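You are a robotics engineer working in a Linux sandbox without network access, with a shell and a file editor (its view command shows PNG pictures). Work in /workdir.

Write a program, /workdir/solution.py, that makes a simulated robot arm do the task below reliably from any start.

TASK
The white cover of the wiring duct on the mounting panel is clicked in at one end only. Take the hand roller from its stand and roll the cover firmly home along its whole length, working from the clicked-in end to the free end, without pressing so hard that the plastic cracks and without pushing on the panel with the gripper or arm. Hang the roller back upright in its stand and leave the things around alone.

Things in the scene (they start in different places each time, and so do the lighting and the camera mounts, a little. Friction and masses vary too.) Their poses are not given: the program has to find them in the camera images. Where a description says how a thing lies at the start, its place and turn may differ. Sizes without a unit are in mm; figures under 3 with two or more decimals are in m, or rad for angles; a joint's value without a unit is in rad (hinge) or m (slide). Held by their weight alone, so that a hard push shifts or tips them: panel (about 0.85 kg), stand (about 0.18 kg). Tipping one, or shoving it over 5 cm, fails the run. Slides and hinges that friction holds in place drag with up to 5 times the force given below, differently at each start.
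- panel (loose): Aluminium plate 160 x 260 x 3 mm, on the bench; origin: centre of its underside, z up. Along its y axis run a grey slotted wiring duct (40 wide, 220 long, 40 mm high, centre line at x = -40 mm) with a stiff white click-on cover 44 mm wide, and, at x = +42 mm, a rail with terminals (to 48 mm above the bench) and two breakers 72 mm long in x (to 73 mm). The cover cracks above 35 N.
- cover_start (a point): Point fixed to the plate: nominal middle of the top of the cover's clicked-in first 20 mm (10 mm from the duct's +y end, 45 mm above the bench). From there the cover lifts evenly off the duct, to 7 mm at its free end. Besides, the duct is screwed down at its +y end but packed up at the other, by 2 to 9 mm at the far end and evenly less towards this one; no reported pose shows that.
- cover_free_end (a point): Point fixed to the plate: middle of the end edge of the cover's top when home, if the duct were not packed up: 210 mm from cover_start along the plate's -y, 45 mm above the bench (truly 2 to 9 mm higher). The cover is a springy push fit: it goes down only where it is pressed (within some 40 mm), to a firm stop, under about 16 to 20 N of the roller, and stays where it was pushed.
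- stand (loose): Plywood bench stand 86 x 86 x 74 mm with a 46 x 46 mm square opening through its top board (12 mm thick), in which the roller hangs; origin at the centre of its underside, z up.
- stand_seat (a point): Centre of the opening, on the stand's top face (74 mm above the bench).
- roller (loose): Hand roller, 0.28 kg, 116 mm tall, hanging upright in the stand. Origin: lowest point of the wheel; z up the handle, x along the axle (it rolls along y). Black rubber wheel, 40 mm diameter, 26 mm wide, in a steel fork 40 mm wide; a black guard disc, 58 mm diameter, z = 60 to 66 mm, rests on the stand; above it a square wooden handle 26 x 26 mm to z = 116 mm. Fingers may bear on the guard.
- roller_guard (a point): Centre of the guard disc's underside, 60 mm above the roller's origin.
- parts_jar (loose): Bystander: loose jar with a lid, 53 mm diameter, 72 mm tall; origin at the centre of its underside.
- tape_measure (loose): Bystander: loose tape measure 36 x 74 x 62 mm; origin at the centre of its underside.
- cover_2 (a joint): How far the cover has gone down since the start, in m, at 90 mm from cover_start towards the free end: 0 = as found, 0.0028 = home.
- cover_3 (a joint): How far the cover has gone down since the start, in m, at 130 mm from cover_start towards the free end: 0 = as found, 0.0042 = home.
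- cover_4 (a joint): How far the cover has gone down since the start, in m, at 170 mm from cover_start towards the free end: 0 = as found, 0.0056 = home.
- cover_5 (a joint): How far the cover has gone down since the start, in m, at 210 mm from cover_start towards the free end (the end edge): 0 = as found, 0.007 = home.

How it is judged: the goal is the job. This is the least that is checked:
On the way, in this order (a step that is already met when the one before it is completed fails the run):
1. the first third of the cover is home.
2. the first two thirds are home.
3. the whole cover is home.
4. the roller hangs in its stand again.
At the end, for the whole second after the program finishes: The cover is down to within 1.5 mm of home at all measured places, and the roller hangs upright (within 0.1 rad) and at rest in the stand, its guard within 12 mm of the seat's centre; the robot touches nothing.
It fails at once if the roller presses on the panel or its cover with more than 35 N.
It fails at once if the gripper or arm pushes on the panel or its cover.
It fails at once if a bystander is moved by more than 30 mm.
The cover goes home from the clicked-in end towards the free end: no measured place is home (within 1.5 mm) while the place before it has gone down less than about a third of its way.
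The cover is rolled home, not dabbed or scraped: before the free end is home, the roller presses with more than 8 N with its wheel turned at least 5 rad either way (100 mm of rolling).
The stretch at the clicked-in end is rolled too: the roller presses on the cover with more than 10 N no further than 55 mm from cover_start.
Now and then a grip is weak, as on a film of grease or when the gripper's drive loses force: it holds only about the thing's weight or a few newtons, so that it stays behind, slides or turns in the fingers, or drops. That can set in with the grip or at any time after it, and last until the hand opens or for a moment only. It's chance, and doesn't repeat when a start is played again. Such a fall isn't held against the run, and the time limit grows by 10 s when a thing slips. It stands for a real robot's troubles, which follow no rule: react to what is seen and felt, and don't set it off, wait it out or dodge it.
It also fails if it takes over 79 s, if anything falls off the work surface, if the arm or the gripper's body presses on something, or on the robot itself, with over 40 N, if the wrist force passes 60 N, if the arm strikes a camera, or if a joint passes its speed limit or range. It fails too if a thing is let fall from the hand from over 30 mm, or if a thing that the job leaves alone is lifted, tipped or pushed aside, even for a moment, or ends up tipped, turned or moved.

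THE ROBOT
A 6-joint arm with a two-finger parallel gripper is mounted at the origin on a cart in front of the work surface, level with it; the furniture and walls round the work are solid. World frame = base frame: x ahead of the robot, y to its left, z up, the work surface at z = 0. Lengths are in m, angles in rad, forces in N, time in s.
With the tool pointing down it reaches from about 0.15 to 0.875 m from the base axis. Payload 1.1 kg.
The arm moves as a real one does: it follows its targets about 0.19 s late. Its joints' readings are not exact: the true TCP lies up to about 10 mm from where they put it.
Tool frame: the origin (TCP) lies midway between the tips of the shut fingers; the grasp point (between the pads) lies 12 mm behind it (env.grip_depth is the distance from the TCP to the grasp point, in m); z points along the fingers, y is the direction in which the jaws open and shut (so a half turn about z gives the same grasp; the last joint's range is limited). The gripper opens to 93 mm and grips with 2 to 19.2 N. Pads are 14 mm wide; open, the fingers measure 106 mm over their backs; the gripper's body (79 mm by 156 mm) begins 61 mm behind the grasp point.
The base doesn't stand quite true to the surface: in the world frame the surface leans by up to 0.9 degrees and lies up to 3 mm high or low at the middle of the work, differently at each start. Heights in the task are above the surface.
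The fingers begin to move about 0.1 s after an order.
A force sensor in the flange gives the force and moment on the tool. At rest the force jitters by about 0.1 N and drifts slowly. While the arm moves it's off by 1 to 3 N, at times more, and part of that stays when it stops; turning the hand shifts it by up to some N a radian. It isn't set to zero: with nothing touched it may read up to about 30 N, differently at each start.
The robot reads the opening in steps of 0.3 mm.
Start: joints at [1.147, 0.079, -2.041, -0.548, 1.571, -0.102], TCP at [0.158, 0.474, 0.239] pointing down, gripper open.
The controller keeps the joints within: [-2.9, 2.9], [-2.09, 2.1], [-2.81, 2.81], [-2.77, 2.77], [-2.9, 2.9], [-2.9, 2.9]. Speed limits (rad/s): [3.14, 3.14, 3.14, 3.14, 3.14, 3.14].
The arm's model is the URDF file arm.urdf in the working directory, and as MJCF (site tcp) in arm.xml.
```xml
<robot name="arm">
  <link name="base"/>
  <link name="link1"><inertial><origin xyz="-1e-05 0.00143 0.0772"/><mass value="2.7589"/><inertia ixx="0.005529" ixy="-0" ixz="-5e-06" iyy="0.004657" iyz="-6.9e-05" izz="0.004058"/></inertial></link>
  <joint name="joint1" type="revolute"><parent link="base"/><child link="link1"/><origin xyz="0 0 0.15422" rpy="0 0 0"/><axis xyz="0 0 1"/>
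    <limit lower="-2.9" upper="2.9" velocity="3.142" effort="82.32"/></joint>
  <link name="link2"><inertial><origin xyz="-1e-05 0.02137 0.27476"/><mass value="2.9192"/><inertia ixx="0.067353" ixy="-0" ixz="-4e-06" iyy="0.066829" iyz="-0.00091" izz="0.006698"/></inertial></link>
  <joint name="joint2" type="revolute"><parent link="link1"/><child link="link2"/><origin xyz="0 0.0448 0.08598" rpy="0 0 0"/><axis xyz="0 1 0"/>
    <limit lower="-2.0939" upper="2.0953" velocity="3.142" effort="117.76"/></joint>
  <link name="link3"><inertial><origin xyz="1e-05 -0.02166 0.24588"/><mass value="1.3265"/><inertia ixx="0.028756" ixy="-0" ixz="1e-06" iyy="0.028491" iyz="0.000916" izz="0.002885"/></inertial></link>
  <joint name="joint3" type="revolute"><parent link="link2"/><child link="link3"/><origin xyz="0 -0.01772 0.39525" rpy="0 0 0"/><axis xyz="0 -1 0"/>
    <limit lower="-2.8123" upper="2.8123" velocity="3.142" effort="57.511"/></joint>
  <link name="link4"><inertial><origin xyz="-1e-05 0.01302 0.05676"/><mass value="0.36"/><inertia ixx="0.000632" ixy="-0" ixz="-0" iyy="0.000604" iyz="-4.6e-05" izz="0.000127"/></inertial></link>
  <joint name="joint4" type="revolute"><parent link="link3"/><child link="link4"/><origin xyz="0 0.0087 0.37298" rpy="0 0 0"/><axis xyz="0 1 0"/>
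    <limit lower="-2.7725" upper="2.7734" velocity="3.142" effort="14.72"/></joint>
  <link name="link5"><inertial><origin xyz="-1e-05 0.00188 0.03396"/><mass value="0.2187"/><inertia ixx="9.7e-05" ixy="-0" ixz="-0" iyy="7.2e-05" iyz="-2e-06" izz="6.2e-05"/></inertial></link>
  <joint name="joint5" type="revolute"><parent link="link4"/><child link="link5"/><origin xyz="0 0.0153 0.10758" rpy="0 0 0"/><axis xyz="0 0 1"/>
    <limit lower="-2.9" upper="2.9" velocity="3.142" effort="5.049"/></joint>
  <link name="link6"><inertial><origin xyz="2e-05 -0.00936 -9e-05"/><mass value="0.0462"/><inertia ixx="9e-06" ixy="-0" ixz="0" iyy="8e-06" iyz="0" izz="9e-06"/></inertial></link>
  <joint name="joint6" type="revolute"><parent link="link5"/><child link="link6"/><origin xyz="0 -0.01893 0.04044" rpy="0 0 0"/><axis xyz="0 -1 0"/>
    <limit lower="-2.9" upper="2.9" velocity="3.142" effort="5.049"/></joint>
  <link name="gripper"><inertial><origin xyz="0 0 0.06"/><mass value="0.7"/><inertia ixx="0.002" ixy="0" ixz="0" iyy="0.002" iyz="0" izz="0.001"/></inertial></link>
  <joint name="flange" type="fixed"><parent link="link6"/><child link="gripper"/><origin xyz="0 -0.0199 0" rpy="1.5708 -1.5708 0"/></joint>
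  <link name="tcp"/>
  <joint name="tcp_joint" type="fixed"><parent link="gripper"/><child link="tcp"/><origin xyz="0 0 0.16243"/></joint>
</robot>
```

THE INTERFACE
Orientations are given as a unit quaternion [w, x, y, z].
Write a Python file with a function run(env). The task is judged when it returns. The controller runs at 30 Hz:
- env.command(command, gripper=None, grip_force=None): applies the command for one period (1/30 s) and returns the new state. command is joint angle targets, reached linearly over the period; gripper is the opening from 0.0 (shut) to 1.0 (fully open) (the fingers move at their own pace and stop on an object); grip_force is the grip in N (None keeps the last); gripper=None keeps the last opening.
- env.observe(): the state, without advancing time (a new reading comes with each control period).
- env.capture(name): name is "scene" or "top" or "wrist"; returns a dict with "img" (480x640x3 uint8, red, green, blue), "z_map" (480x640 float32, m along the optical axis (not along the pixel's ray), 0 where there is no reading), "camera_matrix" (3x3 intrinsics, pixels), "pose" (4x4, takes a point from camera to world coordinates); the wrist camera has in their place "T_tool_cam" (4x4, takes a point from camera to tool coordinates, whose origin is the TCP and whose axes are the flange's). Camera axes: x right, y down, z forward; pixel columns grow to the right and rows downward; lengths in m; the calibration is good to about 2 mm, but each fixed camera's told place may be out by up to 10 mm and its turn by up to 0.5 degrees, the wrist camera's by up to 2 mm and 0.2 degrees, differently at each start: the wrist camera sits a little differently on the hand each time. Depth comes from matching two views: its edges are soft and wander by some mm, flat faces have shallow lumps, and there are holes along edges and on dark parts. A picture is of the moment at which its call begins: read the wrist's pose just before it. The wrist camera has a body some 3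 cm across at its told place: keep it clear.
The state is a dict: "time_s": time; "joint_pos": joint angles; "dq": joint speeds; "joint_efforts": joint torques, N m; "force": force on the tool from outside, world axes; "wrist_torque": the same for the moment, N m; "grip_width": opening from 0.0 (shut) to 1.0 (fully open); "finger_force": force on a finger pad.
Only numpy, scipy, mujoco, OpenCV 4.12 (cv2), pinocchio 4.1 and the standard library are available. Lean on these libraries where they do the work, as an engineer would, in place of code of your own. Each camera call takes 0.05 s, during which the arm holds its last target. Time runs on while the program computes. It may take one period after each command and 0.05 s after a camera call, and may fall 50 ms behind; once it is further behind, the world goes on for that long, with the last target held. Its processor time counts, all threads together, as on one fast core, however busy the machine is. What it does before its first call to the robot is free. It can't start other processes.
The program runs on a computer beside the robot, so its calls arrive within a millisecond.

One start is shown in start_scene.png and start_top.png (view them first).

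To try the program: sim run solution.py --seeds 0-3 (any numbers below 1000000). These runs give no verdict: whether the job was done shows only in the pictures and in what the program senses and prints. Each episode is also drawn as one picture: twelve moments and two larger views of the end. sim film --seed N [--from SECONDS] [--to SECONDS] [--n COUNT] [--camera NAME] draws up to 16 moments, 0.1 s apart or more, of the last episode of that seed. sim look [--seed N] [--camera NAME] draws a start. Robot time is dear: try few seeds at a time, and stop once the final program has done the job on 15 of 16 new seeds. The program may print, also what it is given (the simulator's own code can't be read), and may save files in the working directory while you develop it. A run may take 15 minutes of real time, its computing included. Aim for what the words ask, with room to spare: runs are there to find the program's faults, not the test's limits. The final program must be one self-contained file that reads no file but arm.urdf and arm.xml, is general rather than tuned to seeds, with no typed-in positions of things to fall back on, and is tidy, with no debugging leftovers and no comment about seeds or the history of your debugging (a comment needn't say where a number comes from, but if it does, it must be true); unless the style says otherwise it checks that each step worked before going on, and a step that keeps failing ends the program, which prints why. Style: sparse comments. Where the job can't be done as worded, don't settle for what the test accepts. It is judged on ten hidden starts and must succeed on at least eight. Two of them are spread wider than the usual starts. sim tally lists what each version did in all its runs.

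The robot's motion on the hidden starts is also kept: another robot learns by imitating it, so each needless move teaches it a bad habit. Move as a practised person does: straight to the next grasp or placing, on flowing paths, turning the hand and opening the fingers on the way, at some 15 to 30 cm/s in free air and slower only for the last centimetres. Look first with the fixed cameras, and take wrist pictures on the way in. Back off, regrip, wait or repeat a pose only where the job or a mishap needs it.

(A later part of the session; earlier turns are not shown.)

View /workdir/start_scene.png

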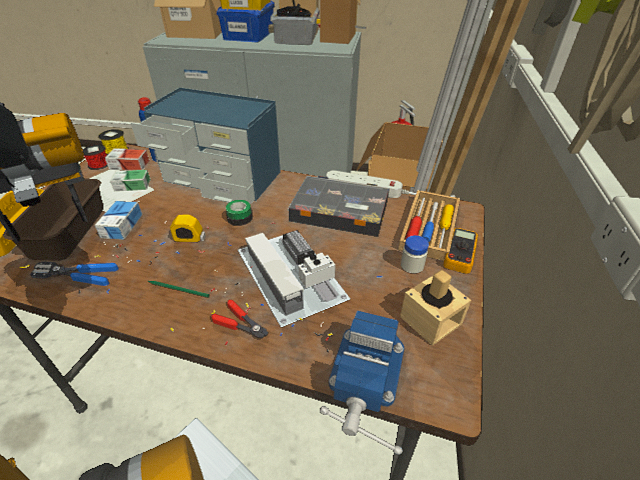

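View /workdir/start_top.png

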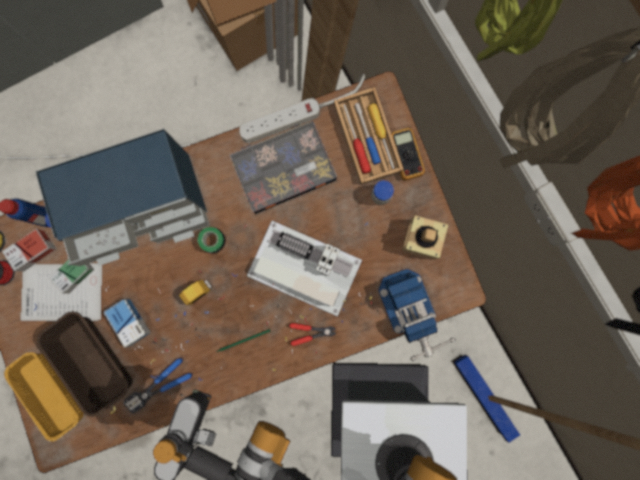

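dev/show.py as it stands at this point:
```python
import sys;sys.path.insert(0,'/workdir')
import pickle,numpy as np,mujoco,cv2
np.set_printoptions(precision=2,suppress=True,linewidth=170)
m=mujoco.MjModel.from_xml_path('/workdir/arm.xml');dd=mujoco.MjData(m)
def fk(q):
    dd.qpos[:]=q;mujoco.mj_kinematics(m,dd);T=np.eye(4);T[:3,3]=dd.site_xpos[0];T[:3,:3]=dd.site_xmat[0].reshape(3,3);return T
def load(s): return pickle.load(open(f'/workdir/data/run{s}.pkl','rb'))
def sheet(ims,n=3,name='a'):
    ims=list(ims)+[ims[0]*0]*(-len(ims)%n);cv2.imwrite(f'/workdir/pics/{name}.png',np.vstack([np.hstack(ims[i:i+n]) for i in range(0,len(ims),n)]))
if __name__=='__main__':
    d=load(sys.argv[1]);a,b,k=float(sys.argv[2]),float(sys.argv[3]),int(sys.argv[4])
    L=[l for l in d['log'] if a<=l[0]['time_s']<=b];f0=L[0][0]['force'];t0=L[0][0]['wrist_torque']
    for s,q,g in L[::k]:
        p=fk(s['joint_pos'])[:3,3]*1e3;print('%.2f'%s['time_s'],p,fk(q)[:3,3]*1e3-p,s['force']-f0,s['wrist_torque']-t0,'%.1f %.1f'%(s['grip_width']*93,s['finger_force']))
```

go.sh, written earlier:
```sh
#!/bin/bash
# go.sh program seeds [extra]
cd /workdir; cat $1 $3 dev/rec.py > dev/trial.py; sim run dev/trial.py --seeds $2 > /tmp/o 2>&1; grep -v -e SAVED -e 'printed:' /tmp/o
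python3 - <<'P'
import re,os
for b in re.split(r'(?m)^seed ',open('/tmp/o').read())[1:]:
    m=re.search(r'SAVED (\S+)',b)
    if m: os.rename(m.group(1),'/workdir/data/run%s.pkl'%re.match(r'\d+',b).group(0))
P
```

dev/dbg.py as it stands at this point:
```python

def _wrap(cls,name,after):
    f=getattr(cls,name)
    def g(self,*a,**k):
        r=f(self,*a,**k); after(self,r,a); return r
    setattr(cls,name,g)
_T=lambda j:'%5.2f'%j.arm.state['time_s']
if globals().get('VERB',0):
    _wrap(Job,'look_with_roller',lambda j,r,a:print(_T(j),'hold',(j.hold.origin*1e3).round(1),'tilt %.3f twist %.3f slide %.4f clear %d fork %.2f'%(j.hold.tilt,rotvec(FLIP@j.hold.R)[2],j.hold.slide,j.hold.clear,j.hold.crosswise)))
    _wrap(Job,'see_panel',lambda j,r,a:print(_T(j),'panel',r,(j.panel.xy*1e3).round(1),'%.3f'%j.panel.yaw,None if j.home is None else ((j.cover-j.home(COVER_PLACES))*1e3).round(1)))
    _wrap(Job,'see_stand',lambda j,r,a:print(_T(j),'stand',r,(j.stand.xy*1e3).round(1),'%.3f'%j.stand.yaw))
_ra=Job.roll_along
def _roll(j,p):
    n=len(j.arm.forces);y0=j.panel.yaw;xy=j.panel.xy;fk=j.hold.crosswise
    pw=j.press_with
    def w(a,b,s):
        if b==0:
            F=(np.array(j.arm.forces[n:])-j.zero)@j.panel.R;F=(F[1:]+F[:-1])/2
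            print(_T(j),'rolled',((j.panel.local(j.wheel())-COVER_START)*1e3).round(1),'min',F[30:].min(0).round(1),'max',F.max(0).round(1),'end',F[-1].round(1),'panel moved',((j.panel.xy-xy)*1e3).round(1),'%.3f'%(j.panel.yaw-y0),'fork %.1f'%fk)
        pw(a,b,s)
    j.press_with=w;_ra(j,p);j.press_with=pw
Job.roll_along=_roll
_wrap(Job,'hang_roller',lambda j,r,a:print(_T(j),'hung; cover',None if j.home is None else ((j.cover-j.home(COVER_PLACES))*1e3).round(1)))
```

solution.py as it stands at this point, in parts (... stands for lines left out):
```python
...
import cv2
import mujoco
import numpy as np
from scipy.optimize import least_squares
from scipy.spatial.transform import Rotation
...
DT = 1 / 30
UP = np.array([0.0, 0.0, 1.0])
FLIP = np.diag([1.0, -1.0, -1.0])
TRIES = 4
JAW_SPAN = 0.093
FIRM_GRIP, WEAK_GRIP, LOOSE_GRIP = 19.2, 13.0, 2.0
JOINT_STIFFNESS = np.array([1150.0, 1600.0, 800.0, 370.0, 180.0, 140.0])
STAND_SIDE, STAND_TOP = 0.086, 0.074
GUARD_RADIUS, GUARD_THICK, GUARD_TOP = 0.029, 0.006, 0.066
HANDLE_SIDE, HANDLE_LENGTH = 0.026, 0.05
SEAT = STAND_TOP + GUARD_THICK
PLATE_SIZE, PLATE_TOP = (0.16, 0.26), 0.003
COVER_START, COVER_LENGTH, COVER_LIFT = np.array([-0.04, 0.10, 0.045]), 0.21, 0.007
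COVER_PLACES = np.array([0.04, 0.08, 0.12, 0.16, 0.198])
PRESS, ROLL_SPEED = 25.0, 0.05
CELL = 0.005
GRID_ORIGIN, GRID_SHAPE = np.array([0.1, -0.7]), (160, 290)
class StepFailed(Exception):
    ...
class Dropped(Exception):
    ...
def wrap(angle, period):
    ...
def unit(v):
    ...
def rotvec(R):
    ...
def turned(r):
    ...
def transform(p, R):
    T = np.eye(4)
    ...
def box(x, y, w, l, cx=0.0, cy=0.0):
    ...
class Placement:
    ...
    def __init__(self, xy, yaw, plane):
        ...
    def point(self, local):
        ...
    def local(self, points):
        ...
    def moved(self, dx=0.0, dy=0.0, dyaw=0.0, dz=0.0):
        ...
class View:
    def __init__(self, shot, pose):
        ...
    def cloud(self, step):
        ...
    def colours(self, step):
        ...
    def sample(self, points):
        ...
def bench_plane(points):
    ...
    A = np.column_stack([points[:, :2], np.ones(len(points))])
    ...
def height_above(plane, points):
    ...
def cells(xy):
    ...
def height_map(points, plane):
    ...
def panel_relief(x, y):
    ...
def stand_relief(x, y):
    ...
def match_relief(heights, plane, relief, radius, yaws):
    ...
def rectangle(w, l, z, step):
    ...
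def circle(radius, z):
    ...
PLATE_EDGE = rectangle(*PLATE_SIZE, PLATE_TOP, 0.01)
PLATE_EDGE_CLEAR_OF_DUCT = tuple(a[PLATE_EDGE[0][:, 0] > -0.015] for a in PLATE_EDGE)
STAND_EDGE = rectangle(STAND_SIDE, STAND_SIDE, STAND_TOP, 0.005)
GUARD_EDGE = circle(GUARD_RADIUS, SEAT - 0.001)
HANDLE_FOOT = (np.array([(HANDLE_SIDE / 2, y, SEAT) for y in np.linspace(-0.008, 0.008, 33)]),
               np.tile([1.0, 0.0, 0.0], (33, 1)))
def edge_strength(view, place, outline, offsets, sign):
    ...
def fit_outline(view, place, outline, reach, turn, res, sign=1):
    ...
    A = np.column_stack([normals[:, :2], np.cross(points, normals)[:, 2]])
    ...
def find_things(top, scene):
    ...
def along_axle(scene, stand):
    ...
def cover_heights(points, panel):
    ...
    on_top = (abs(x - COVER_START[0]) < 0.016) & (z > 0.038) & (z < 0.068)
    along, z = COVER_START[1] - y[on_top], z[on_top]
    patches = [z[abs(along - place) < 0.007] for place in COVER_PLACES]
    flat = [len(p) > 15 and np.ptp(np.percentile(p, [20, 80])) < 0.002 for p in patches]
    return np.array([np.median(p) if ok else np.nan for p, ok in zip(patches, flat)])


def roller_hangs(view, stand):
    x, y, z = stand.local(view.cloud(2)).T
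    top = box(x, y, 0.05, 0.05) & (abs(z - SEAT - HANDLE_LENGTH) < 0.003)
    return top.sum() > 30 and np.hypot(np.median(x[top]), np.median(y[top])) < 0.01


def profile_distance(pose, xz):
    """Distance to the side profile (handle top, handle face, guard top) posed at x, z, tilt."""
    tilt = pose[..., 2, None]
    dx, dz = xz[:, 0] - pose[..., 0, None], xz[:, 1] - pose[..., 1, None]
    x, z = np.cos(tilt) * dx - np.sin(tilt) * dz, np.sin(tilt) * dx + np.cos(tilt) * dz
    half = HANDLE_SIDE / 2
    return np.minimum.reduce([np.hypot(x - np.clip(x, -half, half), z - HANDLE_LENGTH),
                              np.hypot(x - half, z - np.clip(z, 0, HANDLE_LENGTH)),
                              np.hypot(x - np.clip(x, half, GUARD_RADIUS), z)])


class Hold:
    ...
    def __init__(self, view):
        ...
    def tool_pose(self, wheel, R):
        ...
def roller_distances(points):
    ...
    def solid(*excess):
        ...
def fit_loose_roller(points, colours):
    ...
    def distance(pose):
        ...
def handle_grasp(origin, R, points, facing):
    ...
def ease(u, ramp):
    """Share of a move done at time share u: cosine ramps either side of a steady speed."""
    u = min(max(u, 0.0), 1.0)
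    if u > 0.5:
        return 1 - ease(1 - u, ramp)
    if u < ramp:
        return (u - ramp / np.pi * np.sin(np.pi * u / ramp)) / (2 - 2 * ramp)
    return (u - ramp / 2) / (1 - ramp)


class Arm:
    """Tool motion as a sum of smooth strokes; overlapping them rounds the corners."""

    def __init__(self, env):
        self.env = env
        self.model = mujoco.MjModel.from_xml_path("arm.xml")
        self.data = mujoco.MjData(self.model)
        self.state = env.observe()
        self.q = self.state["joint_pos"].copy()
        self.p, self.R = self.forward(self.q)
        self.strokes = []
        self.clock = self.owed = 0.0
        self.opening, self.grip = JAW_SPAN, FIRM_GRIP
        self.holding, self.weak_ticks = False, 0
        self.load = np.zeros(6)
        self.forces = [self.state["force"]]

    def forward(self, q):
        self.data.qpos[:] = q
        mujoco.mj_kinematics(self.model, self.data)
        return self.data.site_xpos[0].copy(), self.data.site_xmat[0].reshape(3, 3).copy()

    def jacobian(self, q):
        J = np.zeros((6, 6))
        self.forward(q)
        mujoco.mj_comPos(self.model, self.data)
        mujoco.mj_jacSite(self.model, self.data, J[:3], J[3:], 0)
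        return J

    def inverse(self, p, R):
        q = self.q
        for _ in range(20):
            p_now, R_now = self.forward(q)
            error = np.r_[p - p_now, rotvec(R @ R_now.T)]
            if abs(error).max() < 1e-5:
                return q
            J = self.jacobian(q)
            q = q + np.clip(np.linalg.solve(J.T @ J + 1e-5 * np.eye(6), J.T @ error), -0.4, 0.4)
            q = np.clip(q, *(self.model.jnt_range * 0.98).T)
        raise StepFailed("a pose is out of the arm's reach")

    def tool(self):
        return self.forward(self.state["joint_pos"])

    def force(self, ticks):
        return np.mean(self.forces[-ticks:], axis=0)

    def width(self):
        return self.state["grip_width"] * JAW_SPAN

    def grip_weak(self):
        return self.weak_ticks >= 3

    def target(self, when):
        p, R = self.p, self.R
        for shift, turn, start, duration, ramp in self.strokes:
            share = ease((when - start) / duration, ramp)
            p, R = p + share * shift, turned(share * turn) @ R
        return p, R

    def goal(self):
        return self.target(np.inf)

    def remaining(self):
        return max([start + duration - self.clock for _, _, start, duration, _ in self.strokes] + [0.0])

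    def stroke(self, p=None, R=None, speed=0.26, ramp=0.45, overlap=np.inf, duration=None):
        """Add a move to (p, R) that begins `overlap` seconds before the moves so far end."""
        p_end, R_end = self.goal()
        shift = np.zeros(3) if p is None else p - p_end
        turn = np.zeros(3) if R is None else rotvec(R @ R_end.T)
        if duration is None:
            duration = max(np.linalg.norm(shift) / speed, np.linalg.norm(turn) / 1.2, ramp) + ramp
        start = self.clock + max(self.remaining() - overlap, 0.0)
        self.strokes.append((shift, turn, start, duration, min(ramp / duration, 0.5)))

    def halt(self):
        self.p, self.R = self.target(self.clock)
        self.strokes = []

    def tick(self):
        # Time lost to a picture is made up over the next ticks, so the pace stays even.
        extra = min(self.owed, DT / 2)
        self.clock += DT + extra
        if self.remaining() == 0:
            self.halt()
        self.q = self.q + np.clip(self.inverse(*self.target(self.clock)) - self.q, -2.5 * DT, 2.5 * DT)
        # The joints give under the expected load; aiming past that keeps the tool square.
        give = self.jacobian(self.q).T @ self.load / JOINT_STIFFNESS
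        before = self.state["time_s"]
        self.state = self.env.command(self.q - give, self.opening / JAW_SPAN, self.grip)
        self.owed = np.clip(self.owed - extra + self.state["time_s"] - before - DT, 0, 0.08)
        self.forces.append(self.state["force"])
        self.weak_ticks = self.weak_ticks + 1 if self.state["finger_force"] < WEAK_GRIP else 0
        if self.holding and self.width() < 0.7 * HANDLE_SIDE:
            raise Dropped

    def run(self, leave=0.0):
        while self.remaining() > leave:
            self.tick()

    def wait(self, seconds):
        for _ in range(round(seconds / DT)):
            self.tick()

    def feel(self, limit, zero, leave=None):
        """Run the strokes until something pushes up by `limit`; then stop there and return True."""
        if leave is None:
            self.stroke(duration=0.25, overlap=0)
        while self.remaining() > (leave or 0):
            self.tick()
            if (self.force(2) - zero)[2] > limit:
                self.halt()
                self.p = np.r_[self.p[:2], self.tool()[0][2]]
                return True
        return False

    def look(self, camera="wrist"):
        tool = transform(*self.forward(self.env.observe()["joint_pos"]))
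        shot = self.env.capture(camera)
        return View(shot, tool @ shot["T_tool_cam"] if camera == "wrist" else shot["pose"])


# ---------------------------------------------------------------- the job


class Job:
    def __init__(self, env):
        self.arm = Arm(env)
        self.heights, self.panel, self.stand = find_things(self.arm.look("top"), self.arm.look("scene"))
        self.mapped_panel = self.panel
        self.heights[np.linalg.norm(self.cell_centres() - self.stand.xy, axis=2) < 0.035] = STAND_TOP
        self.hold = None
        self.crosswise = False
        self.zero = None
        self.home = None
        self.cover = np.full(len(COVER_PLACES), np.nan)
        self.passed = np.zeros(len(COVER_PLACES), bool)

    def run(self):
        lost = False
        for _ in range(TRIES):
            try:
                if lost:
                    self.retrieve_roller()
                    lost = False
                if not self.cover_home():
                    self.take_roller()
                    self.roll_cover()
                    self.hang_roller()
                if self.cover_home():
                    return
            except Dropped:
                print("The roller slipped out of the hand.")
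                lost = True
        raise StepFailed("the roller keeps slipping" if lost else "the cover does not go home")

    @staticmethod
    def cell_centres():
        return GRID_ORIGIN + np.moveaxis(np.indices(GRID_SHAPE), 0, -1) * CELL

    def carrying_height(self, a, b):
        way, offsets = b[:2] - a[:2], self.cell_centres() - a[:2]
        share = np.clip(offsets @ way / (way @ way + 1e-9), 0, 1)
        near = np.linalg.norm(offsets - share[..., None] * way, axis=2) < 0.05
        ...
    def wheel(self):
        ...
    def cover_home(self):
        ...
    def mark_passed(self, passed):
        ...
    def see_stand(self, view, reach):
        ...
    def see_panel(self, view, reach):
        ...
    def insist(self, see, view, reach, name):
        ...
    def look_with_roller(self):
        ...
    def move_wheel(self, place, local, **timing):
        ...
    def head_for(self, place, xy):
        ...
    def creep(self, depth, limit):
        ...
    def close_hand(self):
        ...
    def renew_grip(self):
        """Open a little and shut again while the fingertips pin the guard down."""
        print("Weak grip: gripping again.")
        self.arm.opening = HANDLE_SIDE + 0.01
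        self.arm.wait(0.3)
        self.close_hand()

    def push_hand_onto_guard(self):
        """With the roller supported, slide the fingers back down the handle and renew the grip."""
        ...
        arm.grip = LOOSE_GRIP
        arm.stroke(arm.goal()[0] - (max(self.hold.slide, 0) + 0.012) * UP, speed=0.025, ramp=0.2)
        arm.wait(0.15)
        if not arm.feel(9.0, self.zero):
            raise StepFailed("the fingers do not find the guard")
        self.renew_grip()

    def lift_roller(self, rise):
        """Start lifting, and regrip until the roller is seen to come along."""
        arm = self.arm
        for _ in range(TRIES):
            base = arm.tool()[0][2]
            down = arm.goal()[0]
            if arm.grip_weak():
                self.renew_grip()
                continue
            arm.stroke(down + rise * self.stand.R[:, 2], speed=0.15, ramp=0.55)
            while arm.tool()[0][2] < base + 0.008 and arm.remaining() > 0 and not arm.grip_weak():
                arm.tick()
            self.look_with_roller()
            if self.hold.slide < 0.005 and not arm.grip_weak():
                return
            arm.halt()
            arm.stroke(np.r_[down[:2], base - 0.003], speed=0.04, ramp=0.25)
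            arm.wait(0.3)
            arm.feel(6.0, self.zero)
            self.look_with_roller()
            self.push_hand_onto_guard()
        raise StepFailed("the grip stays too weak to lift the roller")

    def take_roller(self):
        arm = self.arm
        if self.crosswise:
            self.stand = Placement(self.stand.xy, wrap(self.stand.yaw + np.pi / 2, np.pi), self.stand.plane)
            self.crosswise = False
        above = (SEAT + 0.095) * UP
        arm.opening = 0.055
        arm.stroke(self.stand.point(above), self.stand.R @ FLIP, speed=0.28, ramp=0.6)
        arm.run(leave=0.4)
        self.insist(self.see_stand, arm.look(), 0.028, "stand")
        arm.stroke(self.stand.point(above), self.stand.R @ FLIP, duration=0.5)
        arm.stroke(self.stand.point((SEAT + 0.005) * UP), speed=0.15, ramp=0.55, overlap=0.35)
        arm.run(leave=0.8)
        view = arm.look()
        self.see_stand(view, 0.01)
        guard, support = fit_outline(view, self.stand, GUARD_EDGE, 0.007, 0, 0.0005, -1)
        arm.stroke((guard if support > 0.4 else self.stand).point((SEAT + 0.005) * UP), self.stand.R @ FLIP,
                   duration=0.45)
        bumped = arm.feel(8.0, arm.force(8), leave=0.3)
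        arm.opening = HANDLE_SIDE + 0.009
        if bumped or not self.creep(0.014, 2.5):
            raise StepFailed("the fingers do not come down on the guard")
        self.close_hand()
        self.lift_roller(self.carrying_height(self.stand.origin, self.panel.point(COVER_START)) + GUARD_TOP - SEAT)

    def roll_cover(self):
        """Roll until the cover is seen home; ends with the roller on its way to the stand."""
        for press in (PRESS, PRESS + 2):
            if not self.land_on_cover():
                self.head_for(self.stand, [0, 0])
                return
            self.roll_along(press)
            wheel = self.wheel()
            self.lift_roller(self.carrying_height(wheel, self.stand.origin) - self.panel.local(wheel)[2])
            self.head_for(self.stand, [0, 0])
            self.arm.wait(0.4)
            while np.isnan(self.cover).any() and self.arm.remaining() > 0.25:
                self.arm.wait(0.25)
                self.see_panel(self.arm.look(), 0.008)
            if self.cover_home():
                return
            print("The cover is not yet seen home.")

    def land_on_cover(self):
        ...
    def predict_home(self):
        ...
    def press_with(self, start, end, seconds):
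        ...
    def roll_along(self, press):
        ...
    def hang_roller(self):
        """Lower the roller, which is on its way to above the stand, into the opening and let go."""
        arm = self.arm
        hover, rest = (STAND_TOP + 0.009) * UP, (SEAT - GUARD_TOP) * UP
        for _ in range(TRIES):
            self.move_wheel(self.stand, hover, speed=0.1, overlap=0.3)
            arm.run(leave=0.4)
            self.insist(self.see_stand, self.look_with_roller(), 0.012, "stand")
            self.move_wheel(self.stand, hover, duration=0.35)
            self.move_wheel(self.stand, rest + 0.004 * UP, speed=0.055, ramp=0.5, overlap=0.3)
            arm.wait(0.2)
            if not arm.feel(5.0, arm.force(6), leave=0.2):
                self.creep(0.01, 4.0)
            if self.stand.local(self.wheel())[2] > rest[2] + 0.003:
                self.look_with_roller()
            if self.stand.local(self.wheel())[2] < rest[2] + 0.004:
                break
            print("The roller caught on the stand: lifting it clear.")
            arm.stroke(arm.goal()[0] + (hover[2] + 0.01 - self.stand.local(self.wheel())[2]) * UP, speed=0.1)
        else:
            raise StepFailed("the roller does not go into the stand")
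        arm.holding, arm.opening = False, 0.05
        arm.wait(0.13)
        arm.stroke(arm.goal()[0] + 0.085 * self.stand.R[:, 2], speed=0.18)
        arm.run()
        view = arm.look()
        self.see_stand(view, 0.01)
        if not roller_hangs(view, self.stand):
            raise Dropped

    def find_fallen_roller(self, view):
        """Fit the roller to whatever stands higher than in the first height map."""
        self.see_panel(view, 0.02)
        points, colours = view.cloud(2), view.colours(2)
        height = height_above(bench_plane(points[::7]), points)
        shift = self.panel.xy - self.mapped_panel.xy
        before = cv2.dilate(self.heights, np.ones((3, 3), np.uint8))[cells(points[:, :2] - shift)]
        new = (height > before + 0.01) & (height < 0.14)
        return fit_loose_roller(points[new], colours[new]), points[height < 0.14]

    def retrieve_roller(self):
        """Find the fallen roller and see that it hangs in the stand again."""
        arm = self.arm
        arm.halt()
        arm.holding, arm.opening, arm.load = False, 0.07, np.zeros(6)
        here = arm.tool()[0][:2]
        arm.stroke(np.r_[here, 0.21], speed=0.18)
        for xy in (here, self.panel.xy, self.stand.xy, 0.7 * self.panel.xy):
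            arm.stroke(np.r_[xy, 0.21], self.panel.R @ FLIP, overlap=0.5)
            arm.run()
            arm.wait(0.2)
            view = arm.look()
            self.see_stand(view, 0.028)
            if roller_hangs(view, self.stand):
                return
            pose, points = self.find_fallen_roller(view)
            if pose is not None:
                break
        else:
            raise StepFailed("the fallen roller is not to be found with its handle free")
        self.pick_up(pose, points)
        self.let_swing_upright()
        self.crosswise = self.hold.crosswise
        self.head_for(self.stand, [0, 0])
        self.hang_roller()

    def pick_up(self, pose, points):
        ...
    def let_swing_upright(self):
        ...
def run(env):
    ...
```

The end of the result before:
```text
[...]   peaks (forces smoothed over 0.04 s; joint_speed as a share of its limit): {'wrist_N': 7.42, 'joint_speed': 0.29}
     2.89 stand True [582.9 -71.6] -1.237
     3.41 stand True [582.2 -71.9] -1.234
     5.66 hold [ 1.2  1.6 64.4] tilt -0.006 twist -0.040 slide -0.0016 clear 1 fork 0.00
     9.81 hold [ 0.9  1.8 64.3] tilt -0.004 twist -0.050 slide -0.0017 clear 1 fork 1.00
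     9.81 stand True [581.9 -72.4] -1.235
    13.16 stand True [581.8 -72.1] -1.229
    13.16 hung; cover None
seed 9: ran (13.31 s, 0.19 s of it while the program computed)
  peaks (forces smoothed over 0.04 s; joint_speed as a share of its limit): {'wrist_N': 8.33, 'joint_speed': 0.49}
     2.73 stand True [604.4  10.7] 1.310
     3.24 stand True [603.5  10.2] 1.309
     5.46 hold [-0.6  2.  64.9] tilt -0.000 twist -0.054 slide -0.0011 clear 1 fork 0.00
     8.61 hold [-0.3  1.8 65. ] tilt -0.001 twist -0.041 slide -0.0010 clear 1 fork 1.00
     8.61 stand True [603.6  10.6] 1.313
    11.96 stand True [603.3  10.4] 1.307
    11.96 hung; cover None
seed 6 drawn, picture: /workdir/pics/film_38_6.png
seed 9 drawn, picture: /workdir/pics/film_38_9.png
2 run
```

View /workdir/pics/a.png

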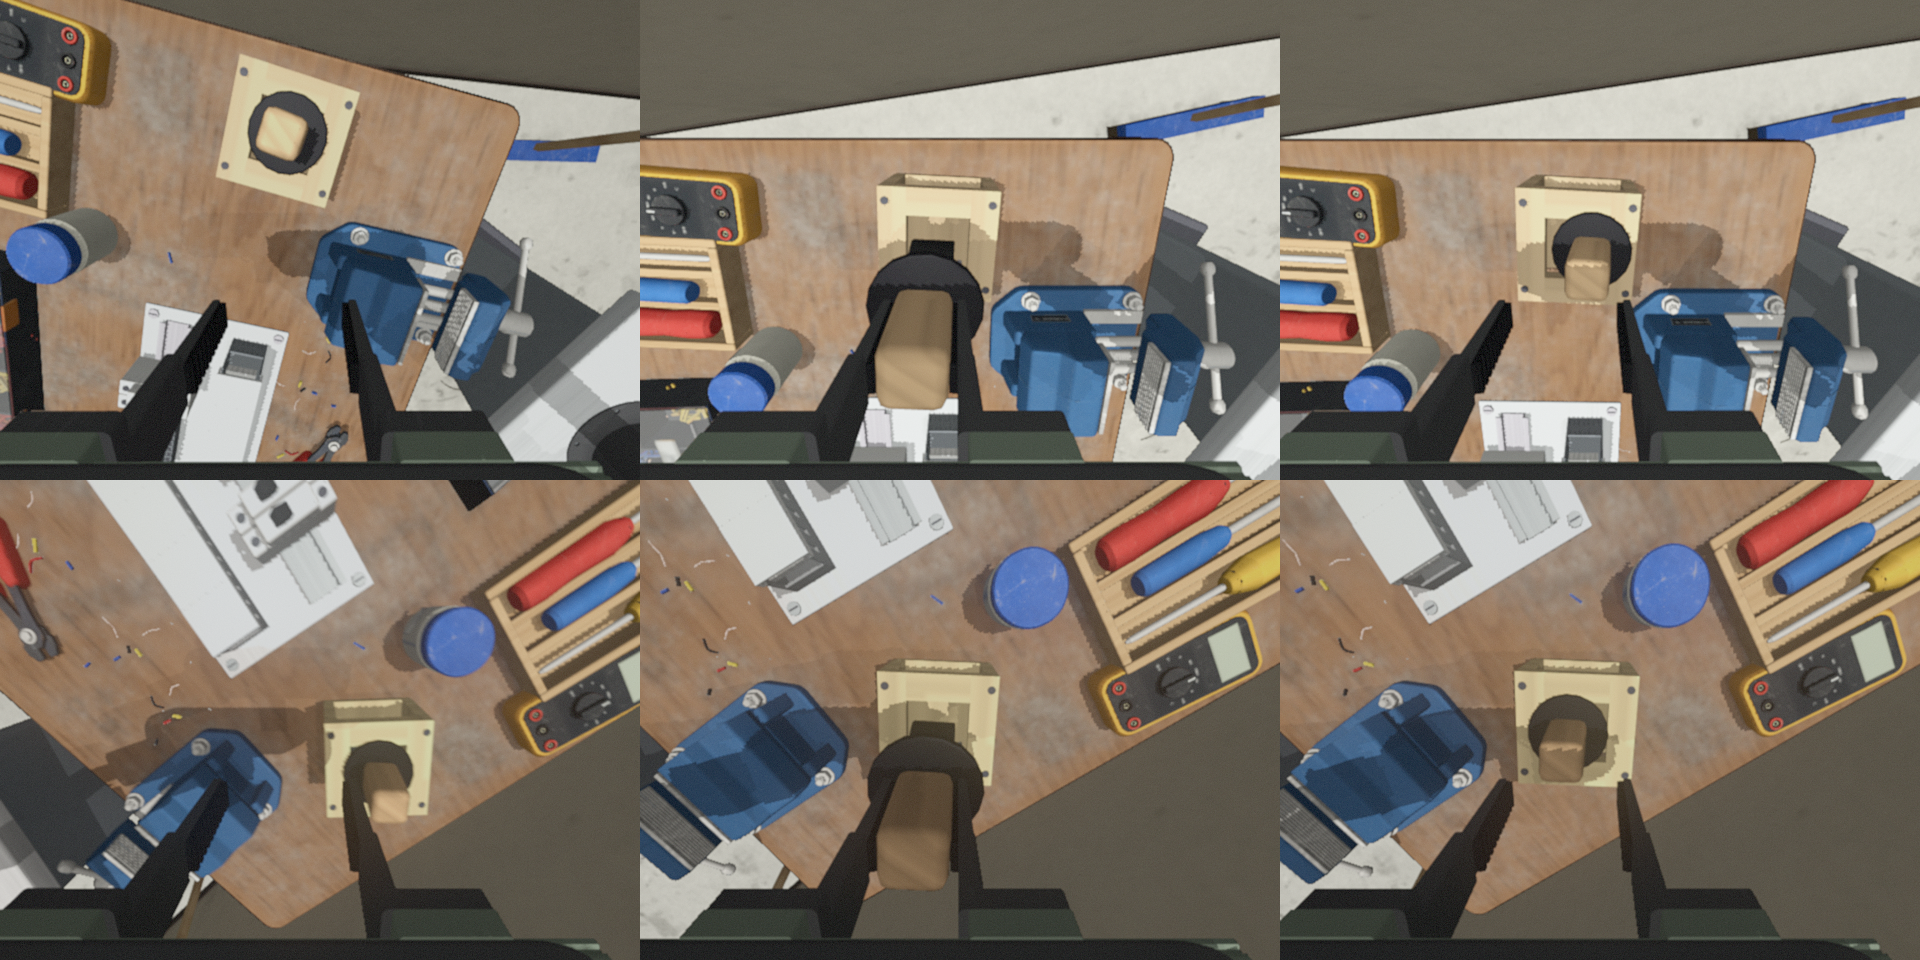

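```bash
cd /workdir/dev; cat > v9.py <<'E'
from show import *
import solution as S
from solution import *
for k in (0,1,2,5,6,7,8,9,10):
    d=load(k)
    V=[(s['time_s'],View(c,c['pose'] if n!='wrist' else fk(s['joint_pos'])@c['T_tool_cam'])) for n,s,c in d['shots']]
    _,p,st=find_things(V[0][1],V[1][1]);o=[]
    for t,v in V[2:]:
        tool=v.pose@np.linalg.inv(v.shot['T_tool_cam'])
        if np.linalg.norm(tool[:2,3]-st.xy)>.13: continue
        s2=Placement(st.xy,st.yaw,bench_plane(v.cloud(4)));s2,su=fit_outline(v,s2,STAND_EDGE,.028,.12,.0005)
        bad=[fit_outline(v,s2.moved(*dd_),STAND_EDGE,.012,.12,.0005)[1] for dd_ in ((.03,0),(0,.03),(-.03,0),(0,-.03))]
        o.append('%.2f/%.2f'%(su,max(bad)))
    L=d['log'];i=next(i for i,l in enumerate(L) if l[2]==0)
    F=np.array([l[0]['force'] for l in L[i+10:i+34]])-np.mean([l[0]['force'] for l in L[i+34:i+42]],0)
    print(k,o,'lift Fz',F[::2,2].round(0),'xy',abs(F[6:,:2]).max(0))
E
python3 v9.py
```

```text
0 ['0.76/0.53', '0.78/0.47', '0.99/0.46', '0.97/0.49', '0.96/0.44', '0.97/0.48'] lift Fz [ 7.  7.  7.  4.  1. -2. -1. -1. -1. -0. -1. -0.] xy [1.51 0.99]
1 ['1.00/0.47', '0.87/0.40', '0.97/0.46', '0.85/0.44'] lift Fz [ 8.  8.  8.  5.  1. -1. -1. -1. -1. -1. -1. -1.] xy [1.87 1.16]
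2 ['0.78/0.41', '0.96/0.48', '0.99/0.49', '0.86/0.46', '0.92/0.44', '0.94/0.52'] lift Fz [ 8.  8.  8.  5.  0. -1. -2. -2. -1.  0.  0. -1.] xy [2.05 1.71]
5 ['0.97/0.44', '1.00/0.55', '0.99/0.63', '0.97/0.47'] lift Fz [ 8.  8.  8.  5. -0. -1. -1.  0.  1.  2.  1.  1.] xy [1.81 1.1 ]
6 ['1.00/0.46', '0.93/0.54', '0.71/0.56', '0.92/0.59', '0.85/0.59'] lift Fz [ 7.  7.  6.  3. -0. -1. -1. -0. -0. -2. -1. -1.] xy [0.97 1.15]
7 ['0.97/0.58', '0.88/0.50', '0.85/0.45', '0.92/0.40', '0.89/0.52'] lift Fz [ 9.  9.  7.  3. -0. -1. -1. -1. -0. -1. -2.  0.] xy [1.45 1.4 ]
8 ['0.84/0.47', '0.87/0.52', '0.88/0.41', '0.85/0.51', '0.85/0.44', '0.88/0.47'] lift Fz [ 8.  9.  8.  5. -0.  0. -1. -1. -1. -1. -0.  0.] xy [1.23 1.83]
9 ['0.93/0.72', '0.91/0.44', '0.81/0.45', '0.99/0.46', '0.92/0.44'] lift Fz [ 9.  8.  7.  4.  0. -1. -1.  0. -0. -1. -0. -0.] xy [1.17 1.84]
10 ['0.87/0.51', '0.93/0.45'] lift Fz [ 5.  5.  5.  3. -1. -1. -2. -1. -1. -1. -2. -1.] xy [0.98 1.59]
```

View /workdir/pics/film_36_9.png

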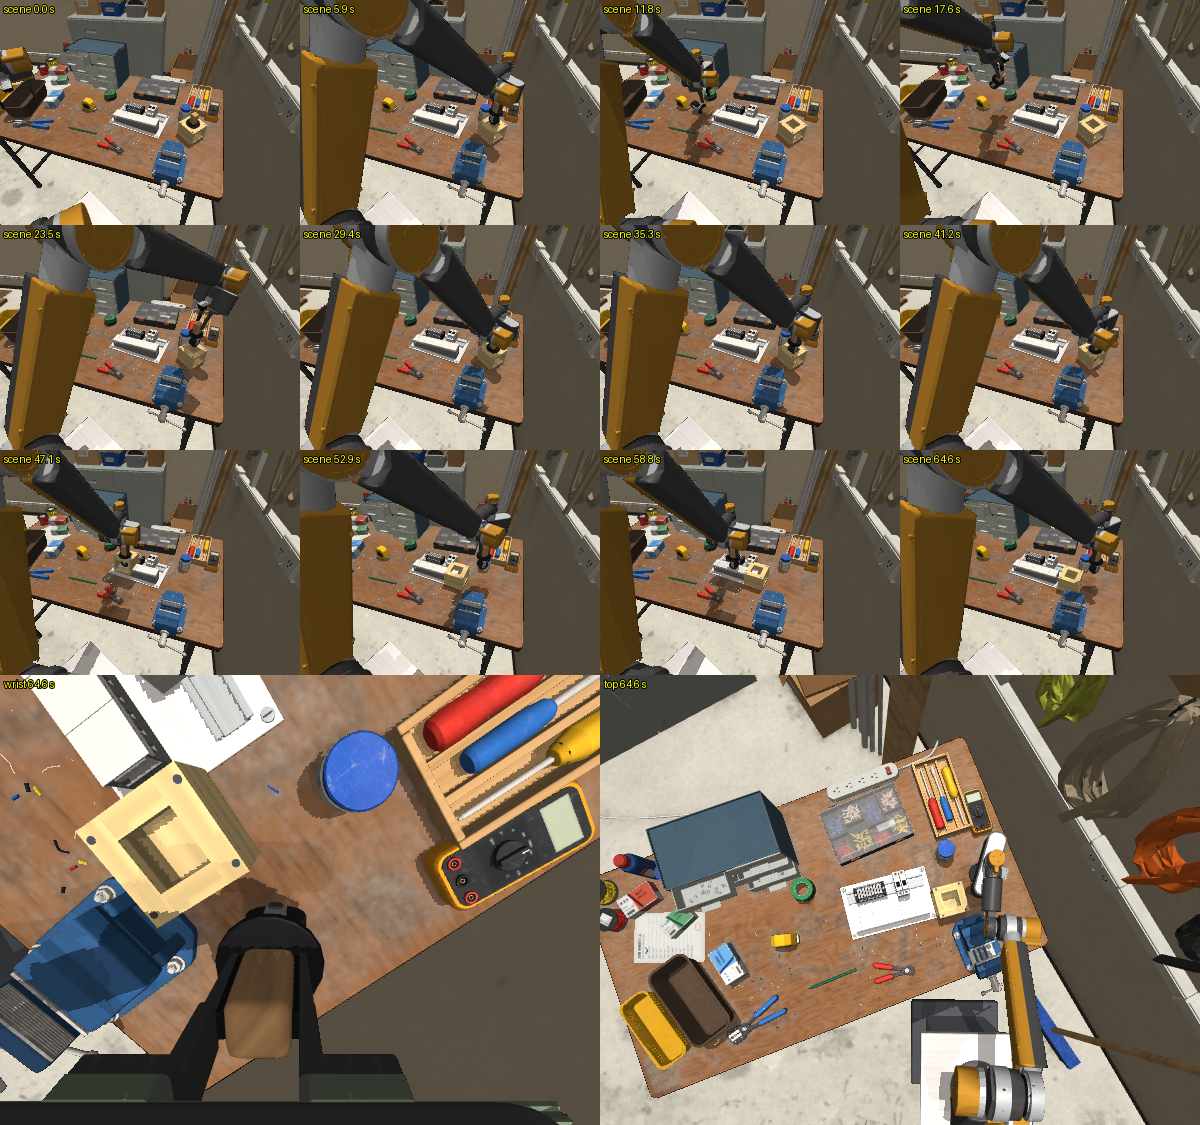

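```bash
cd /workdir; python3 - <<'E'
s=open('solution.py').read()
def rep(a,b):
    global s
    assert s.count(a)==1,(s.count(a),a); s=s.replace(a,b)
def between(a,b,new):
    global s
    i=s.index(a);j=s.index(b,i);s=s[:i]+new+s[j:]
between("def roller_hangs","def profile_distance",'''def hanging_offset(view, stand):
    """Where the roller hangs in the stand's opening (x, y), or None if it does not."""
    x, y, z = stand.local(view.cloud(2)).T
    top = box(x, y, 0.07, 0.07) & (abs(z - SEAT - HANDLE_LENGTH) < 0.0025)
    if top.sum() < 30:
        return None
    rough = np.median([x[top], y[top]], axis=1)
    guard, support = fit_outline(view, stand.moved(*rough), GUARD_EDGE, 0.006, 0, 0.0005, -1)
    return stand.local(guard.origin)[:2] if support > 0.4 else rough


def stand_raised(view, stand):
    x, y, z = stand.local(view.cloud(3)).T
    board = box(x, y, 0.008, 0.07, 0.036) & (abs(z - STAND_TOP) < 0.03)
    far_corners = box(x, abs(y), 0.06, 0.006, 0, 0.037) & (abs(z - STAND_TOP) < 0.03)
    return any(part.sum() > 10 and np.median(z[part]) > STAND_TOP + 0.003 for part in (board, far_corners))


'''.replace("board","front").replace("far_corners","sides"))
between("        lost = False\n        for","    @staticmethod",'''        lost = False
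        for _ in range(TRIES):
            try:
                if lost:
                    self.retrieve_roller()
                    lost = False
                if not self.done():
                    self.take_roller()
                    self.roll_cover()
                    self.hang_roller()
                if self.done():
                    return
            except Dropped:
                print("The roller slipped out of the hand.")
                lost = True
        raise StepFailed("the roller does not stay in its stand" if self.cover_home() else "the cover is not home")

    def done(self):
        return self.cover_home() and self.hung_at is not None and np.linalg.norm(self.hung_at) < 0.009

''')
rep("        self.hold = None\n","        self.hold = self.hung_at = None\n")
between("    def lift_roller","    def take_roller",'''    def lift_roller(self, rise):
        """Start lifting, and put things right until the roller, and only it, is seen to come along."""
        arm = self.arm
        for _ in range(TRIES):
            if arm.grip_weak():
                self.renew_grip()
            base, down = arm.tool()[0][2], arm.goal()[0]
            arm.stroke(down + rise * self.stand.R[:, 2], speed=0.15, ramp=0.55)
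            while arm.tool()[0][2] < base + 0.008 and arm.remaining() > 0 and not arm.grip_weak():
                arm.tick()
            hooked = stand_raised(self.look_with_roller(), self.stand)
            slipping = self.hold.slide > 0.005 or arm.grip_weak()
            if not (slipping or hooked):
                return
            arm.halt()
            arm.stroke(np.r_[down[:2], base - 0.003], speed=0.04, ramp=0.25)
            arm.wait(0.3)
            arm.feel(6.0, self.zero)
            view = self.look_with_roller()
            if slipping:
                self.push_hand_onto_guard()
            if hooked:
                print("The fork caught under the stand's top: centring it.")
                self.see_stand(view, 0.02)
                self.centre_in_stand(self.stand.local(self.wheel())[:2])
        raise StepFailed("the roller cannot be lifted")

    def centre_in_stand(self, offset):
        """Shift the gripped roller to the middle of the opening, or its fork would hook the stand."""
        arm = self.arm
        far = np.linalg.norm(offset) > 0.0035
        if far:
            arm.stroke(arm.goal()[0] + 0.002 * UP, duration=0.3)
        arm.stroke(arm.goal()[0] - self.stand.R[:, :2] @ offset, duration=0.6 if far else 0.3, overlap=0)
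        if far:
            arm.run()

''')
between("        guard, support = fit_outline(view, self.stand, GUARD_EDGE, 0.007","        bumped =",'''        offset = hanging_offset(view, self.stand)
        if offset is None:
            raise Dropped
        arm.stroke(self.stand.point(np.r_[offset, SEAT + 0.005]), self.stand.R @ FLIP, duration=0.45)
''')
rep('''        self.close_hand()
        self.lift_roller(''','''        self.close_hand()
        self.hung_at = None
        self.centre_in_stand(offset)
        self.lift_roller(''')
rep('''            if not self.land_on_cover():''','''            if self.cover_home() or not self.land_on_cover():''')
between('''        for _ in range(TRIES):
            self.move_wheel(self.stand, hover''',"    def find_fallen_roller",'''        for attempt in range(TRIES):
            self.move_wheel(self.stand, hover, speed=0.1, overlap=0.3)
            arm.run(leave=0.4)
            self.insist(self.see_stand, self.look_with_roller(), 0.012, "stand")
            self.move_wheel(self.stand, hover, duration=0.35)
            self.move_wheel(self.stand, rest + 0.0005 * UP, speed=0.055, ramp=0.55, overlap=0.3)
            arm.wait(0.2)
            # Jaws that open while they bear on the guard drag it off centre, so the hand must not press.
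            if not arm.feel(5.0, arm.force(6)):
                break
            self.look_with_roller()
            short = self.stand.local(self.wheel())[2] - rest[2]
            if short < 0.003:
                arm.stroke(arm.goal()[0] + 0.002 * UP, duration=0.3)
                arm.wait(0.4)
                break
            print("The roller caught on the stand: lifting it clear.")
            arm.stroke(arm.goal()[0] + (hover[2] + 0.01 - rest[2] - short) * UP, speed=0.1)
        else:
            raise StepFailed("the roller does not go into the stand")
        arm.holding, arm.opening = False, 0.05
        arm.wait(0.13)
        arm.stroke(arm.goal()[0] + 0.085 * self.stand.R[:, 2], speed=0.18)
        arm.run()
        if not self.see_roller_hang(arm.look()):
            raise Dropped

    def see_roller_hang(self, view):
        self.see_stand(view, 0.028)
        self.hung_at = hanging_offset(view, self.stand)
        return self.hung_at is not None

'''.replace("for attempt","for _"))
rep('''            self.see_stand(view, 0.028)
            if roller_hangs(view, self.stand):
''','''            if self.see_roller_hang(view):
''')
rep('''            self.insist(self.see_stand, self.look_with_roller(), 0.012, "stand")''','''            self.insist(self.see_stand, self.look_with_roller(), 0.012, "stand")''')
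open('solution.py','w').write(s)
E
sed -i "s/'hung; cover',/'hung',(j.hung_at*1e3).round(1),'cover',/" dev/dbg.py
echo "MODE='grease';DELAY=9.6;LAST=99" > dev/m.py; dev/go.sh solution.py 11 "dev/verb.py dev/dbg.py dev/m.py dev/inj.py"
echo "MODE='weak';DELAY=6.5;LAST=99" > dev/m.py; dev/go.sh solution.py 12 "dev/verb.py dev/dbg.py dev/m.py dev/inj.py"
echo "MODE='grease';DELAY=0.3;LAST=99" > dev/m.py; dev/go.sh solution.py 13 "dev/verb.py dev/dbg.py dev/m.py dev/inj.py"
echo "MODE='weak';DELAY=1.8;LAST=99" > dev/m.py; dev/go.sh solution.py 14 "dev/verb.py dev/dbg.py dev/m.py dev/inj.py"
```

```text
seed 11: ran (19.15 s, 0.22 s of it while the program computed)
  peaks (forces smoothed over 0.04 s; joint_speed as a share of its limit): {'wrist_N': 26.8, 'joint_speed': 0.23}
     2.72 stand True [584.5 -15.1] 0.195
     3.23 stand True [582.3 -12.5] 0.214
     5.42 hold [-1.3  2.  65.9] tilt 0.008 twist 0.018 slide -0.0001 clear 1 fork 0.00
     6.97 hold [-1.4  2.1 65.8] tilt 0.010 twist 0.017 slide -0.0002 clear 1 fork 0.00
     6.97 panel True [466.1 279.7] -0.020 None
     7.85 hold [-0.8  1.9 65.9] tilt 0.003 twist 0.016 slide -0.0001 clear 1 fork 0.00
     7.85 panel True [464.9 282.4] -0.019 None
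    11.20 hold [ 0.   1.7 66. ] tilt -0.005 twist 0.012 slide -0.0000 clear 1 fork 0.00
    11.20 panel True [465.3 280.7] -0.018 [nan 2.8 4.1 5.7 6.9]
    12.42 hold [-0.3  1.9 65.7] tilt -0.003 twist 0.010 slide -0.0003 clear 1 fork 0.00
    12.42 panel True [465.6 280.1] -0.019 [-0.1 -0.2  4.1  5.5  6.9]
    13.57 hold [-0.7  1.9 65.8] tilt 0.003 twist 0.010 slide -0.0002 clear 1 fork 0.00
    13.57 panel True [465.7 279.1] -0.019 [-0.2 -0.2 -0.1  5.5  6.9]
    INJECT grease 14.25
    14.72 rolled [   0.3 -206.9    1.8] min [-1.6  0.1 22. ] max [ 3.   7.2 30.2] end [ 0.   3.  26.7] panel moved [ 0.9 -3.3] 0.000 fork 0.0
    15.52 hold [-0.7  2.7 75.1] tilt 0.018 twist -0.017 slide 0.0091 clear 1 fork 0.00
    15.93 hold [-2.1  4.  89.9] tilt 0.027 twist -0.018 slide 0.0240 clear 1 fork 0.00
    Stopped: the fingers do not find the guard.
seed 11 drawn, picture: /workdir/pics/film_39_11.png
1 run
seed 12: ran (36.18 s, 0.36 s of it while the program computed)
  peaks (forces smoothed over 0.04 s; joint_speed as a share of its limit): {'wrist_N': 24.6, 'joint_speed': 0.44}
     2.88 stand True [619.4 -46.3] 0.064
     3.39 stand True [618.9 -46.7] 0.066
     5.67 hold [ 1.   0.6 64.3] tilt -0.010 twist -0.039 slide -0.0017 clear 1 fork 0.00
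     7.39 hold [-0.3  0.5 64.2] tilt 0.002 twist -0.050 slide -0.0018 clear 1 fork 0.00
     7.39 panel True [500.6 288.2] 0.119 None
     8.28 hold [ 0.3  0.7 64.3] tilt -0.003 twist -0.040 slide -0.0017 clear 1 fork 0.00
     8.28 panel True [499.5 290.6] 0.118 None
    INJECT weak 11.3917
    11.59 hold [ 0.7  0.9 64.1] tilt -0.007 twist -0.014 slide -0.0019 clear 1 fork 0.00
    11.59 panel True [499.7 289.9] 0.118 [nan 2.8 4.2 5.4 6.7]
    12.78 hold [-0.1  0.9 64.1] tilt 0.002 twist -0.037 slide -0.0019 clear 1 fork 0.00
    12.78 panel True [500.  289.2] 0.118 [0.1 0.1 4.2 5.3 6.7]
    13.93 hold [-0.1  0.9 63.9] tilt 0.002 twist -0.055 slide -0.0021 clear 1 fork 0.00
    13.93 panel True [500.2 288.3] 0.118 [-0.2 -0.2 -0.3  5.3  6.7]
    15.07 rolled [  -0.8 -207.3    3.9] min [-1.6  0.6 23.1] max [ 1.6  6.8 28.3] end [-0.7  1.7 25.8] panel moved [ 0.8 -2.3] 0.000 fork 0.0
    15.44 hold [ 0.1  0.8 64.1] tilt -0.001 twist -0.034 slide -0.0019 clear 1 fork 0.00
    15.86 hold [-1.5  0.5 64.2] tilt 0.021 twist -0.032 slide -0.0018 clear 1 fork 0.00
    Weak grip: gripping again.
    The roller slipped out of the hand.
    18.14 stand True [619.4 -43.3] 0.063
    18.14 panel True [500.4 288.4] 0.119 [-0.2 -0.2 -0.3  0.1  0. ]
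    19.96 panel True [499.7 287.6] 0.118 [-0.2 -0.2 -0.4 -0.  -0.3]
    25.66 hold [68.2  0.  56.3] tilt -0.613 twist -0.000 slide 0.0023 clear 1 fork 1.00
    26.41 hold [62.4  0.  60. ] tilt -0.546 twist -0.000 slide 0.0036 clear 1 fork 1.00
    27.16 hold [52.1  1.2 61.9] tilt -0.708 twist 0.001 slide 0.0117 clear 1 fork 1.00
    27.91 hold [51.7  1.3 61.9] tilt -0.702 twist -0.012 slide 0.0116 clear 1 fork 1.00
    28.66 hold [52.1  1.3 61.7] tilt -0.710 twist 0.011 slide 0.0116 clear 1 fork 1.00
    29.41 hold [52.1  1.3 61.7] tilt -0.709 twist 0.021 slide 0.0116 clear 1 fork 1.00
    29.76 hold [51.7  1.2 61.9] tilt -0.705 twist 0.000 slide 0.0116 clear 1 fork 1.00
    31.61 hold [52.8  1.  61.3] tilt -0.716 twist 0.010 slide 0.0116 clear 1 fork 1.00
    31.61 stand True [619.2 -46.4] 0.061
    34.83 stand True [619.2 -46.2] 0.061
    34.83 hung [1.7 0.1] cover [-0.2 -0.2 -0.4 -0.  -0.3]
    The cover is home and the roller hangs in its stand.
seed 12 drawn, picture: /workdir/pics/film_40_12.png
1 run
seed 13: ran (25.82 s, 0.23 s of it while the program computed)
  peaks (forces smoothed over 0.04 s; joint_speed as a share of its limit): {'wrist_N': 24.98, 'joint_speed': 0.2}
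     2.92 stand True [647.2 -20.6] -0.094
     3.44 stand True [646.1 -21. ] -0.088
    INJECT grease 5.1917
     5.66 hold [ 2.1  2.2 74.9] tilt 0.005 twist -0.052 slide 0.0089 clear 1 fork 0.00
     6.88 hold [ 0.6  2.3 64.8] tilt 0.003 twist -0.049 slide -0.0012 clear 1 fork 1.00
    Weak grip: gripping again.
     7.79 hold [ 0.2  2.1 64.7] tilt 0.010 twist -0.003 slide -0.0013 clear 1 fork 0.00
     8.24 hold [ 0.1  2.2 64.8] tilt 0.008 twist -0.007 slide -0.0012 clear 1 fork 0.00
    Weak grip: gripping again.
     9.56 hold [-0.3  2.1 64.9] tilt 0.014 twist -0.004 slide -0.0011 clear 1 fork 0.00
    11.07 hold [ 1.3  2.  64.7] tilt -0.003 twist -0.001 slide -0.0013 clear 1 fork 0.00
    11.07 panel True [511.7 259.1] 0.349 None
    11.99 hold [-0.4  2.2 64.8] tilt 0.014 twist -0.005 slide -0.0012 clear 1 fork 0.00
    11.99 panel True [511.7 261.7] 0.350 None
    15.24 hold [ 0.2  1.9 64.6] tilt 0.008 twist -0.005 slide -0.0014 clear 1 fork 0.00
    15.24 panel True [511.6 261. ] 0.349 [nan 2.7 4.2 5.6 7. ]
    16.46 hold [ 0.6  1.9 64.7] tilt 0.005 twist -0.006 slide -0.0013 clear 1 fork 0.00
    16.46 panel True [511.8 260.3] 0.348 [-0.3 -0.1  4.2  5.3  7. ]
    17.57 hold [ 0.6  2.  64.6] tilt 0.003 twist -0.007 slide -0.0014 clear 1 fork 0.00
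    17.57 panel True [511.9 259.4] 0.350 [-0.3 -0.3 -0.3  5.3  7. ]
    18.73 rolled [   0.3 -205.6    1.9] min [-1.9 -0.2 21.2] max [ 2.7  6.6 28.7] end [ 1.8  2.5 22.9] panel moved [ 0.3 -2.3] -0.000 fork 0.0
    19.52 hold [ 0.6  2.1 64.7] tilt 0.004 twist -0.001 slide -0.0013 clear 1 fork 0.00
    20.24 panel True [512.2 258.9] 0.349 [-0.3 -0.3 -0.3  0.2  0. ]
    21.26 hold [ 1.1  2.  64.9] tilt -0.001 twist -0.001 slide -0.0011 clear 1 fork 0.00
    21.26 stand True [646.5 -20.9] -0.086
    24.48 stand True [646.2 -21. ] -0.089
    24.48 hung [ 0.8 -0.5] cover [-0.3 -0.3 -0.3  0.2  0. ]
    The cover is home and the roller hangs in its stand.
seed 13 drawn, picture: /workdir/pics/film_41_13.png
1 run
seed 14: ran (23.08 s, 0.18 s of it while the program computed)
  peaks (forces smoothed over 0.04 s; joint_speed as a share of its limit): {'wrist_N': 27.04, 'joint_speed': 0.22}
     2.72 stand True [604.3  -1.5] 0.411
     3.23 stand True [604.1  -2.9] 0.411
     5.55 hold [-0.3  1.5 64.4] tilt -0.000 twist -0.001 slide -0.0016 clear 1 fork 0.00
    INJECT weak 6.5667
     7.13 hold [-0.2  1.3 65.8] tilt -0.004 twist 0.008 slide -0.0002 clear 1 fork 0.00
     7.13 panel True [503.4 301.7] 0.571 None
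     8.02 hold [-0.7  1.7 65.9] tilt 0.003 twist -0.011 slide -0.0001 clear 1 fork 0.00
     8.02 panel True [502.1 305.2] 0.570 None
     9.33 hold [-0.6  1.8 65.9] tilt 0.003 twist -0.007 slide -0.0001 clear 1 fork 0.00
    Weak grip: gripping again.
    10.35 hold [-1.4  1.6 64.2] tilt 0.007 twist -0.009 slide -0.0018 clear 1 fork 0.00
    12.50 hold [ 0.2  1.5 64.2] tilt -0.012 twist 0.010 slide -0.0018 clear 1 fork 0.00
    12.50 panel True [501.9 305.1] 0.571 [nan 2.7 4.2 5.6 7. ]
    13.72 hold [-0.2  1.4 64.3] tilt -0.008 twist 0.004 slide -0.0017 clear 1 fork 0.00
    13.72 panel True [502.3 304. ] 0.571 [-0.1  0.   4.2  5.5  7. ]
    14.87 hold [-0.6  1.4 64.2] tilt -0.002 twist -0.002 slide -0.0018 clear 1 fork 0.00
    14.87 panel True [502.7 302.9] 0.572 [-0.3 -0.2 -0.1  5.5  7. ]
    15.98 rolled [   0.5 -204.2    4.7] min [-1.2  0.8 21.1] max [ 3.7  7.4 30.2] end [ 0.5  4.7 24.1] panel moved [ 0.6 -2.3] 0.001 fork 0.0
    16.75 hold [-0.7  1.6 64.5] tilt -0.001 twist 0.010 slide -0.0015 clear 1 fork 0.00
    17.47 panel True [503.8 301.2] 0.572 [-0.3 -0.2 -0.1 -0.2  0.3]
    18.52 hold [-1.1  1.6 64.5] tilt 0.002 twist -0.004 slide -0.0015 clear 1 fork 0.00
    18.52 stand True [604.1  -2.9] 0.410
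    21.73 stand True [604.1  -3. ] 0.410
    21.73 hung [0.8 0.3] cover [-0.3 -0.2 -0.1 -0.2  0.3]
    The cover is home and the roller hangs in its stand.
seed 14 drawn, picture: /workdir/pics/film_42_14.png
1 run
```

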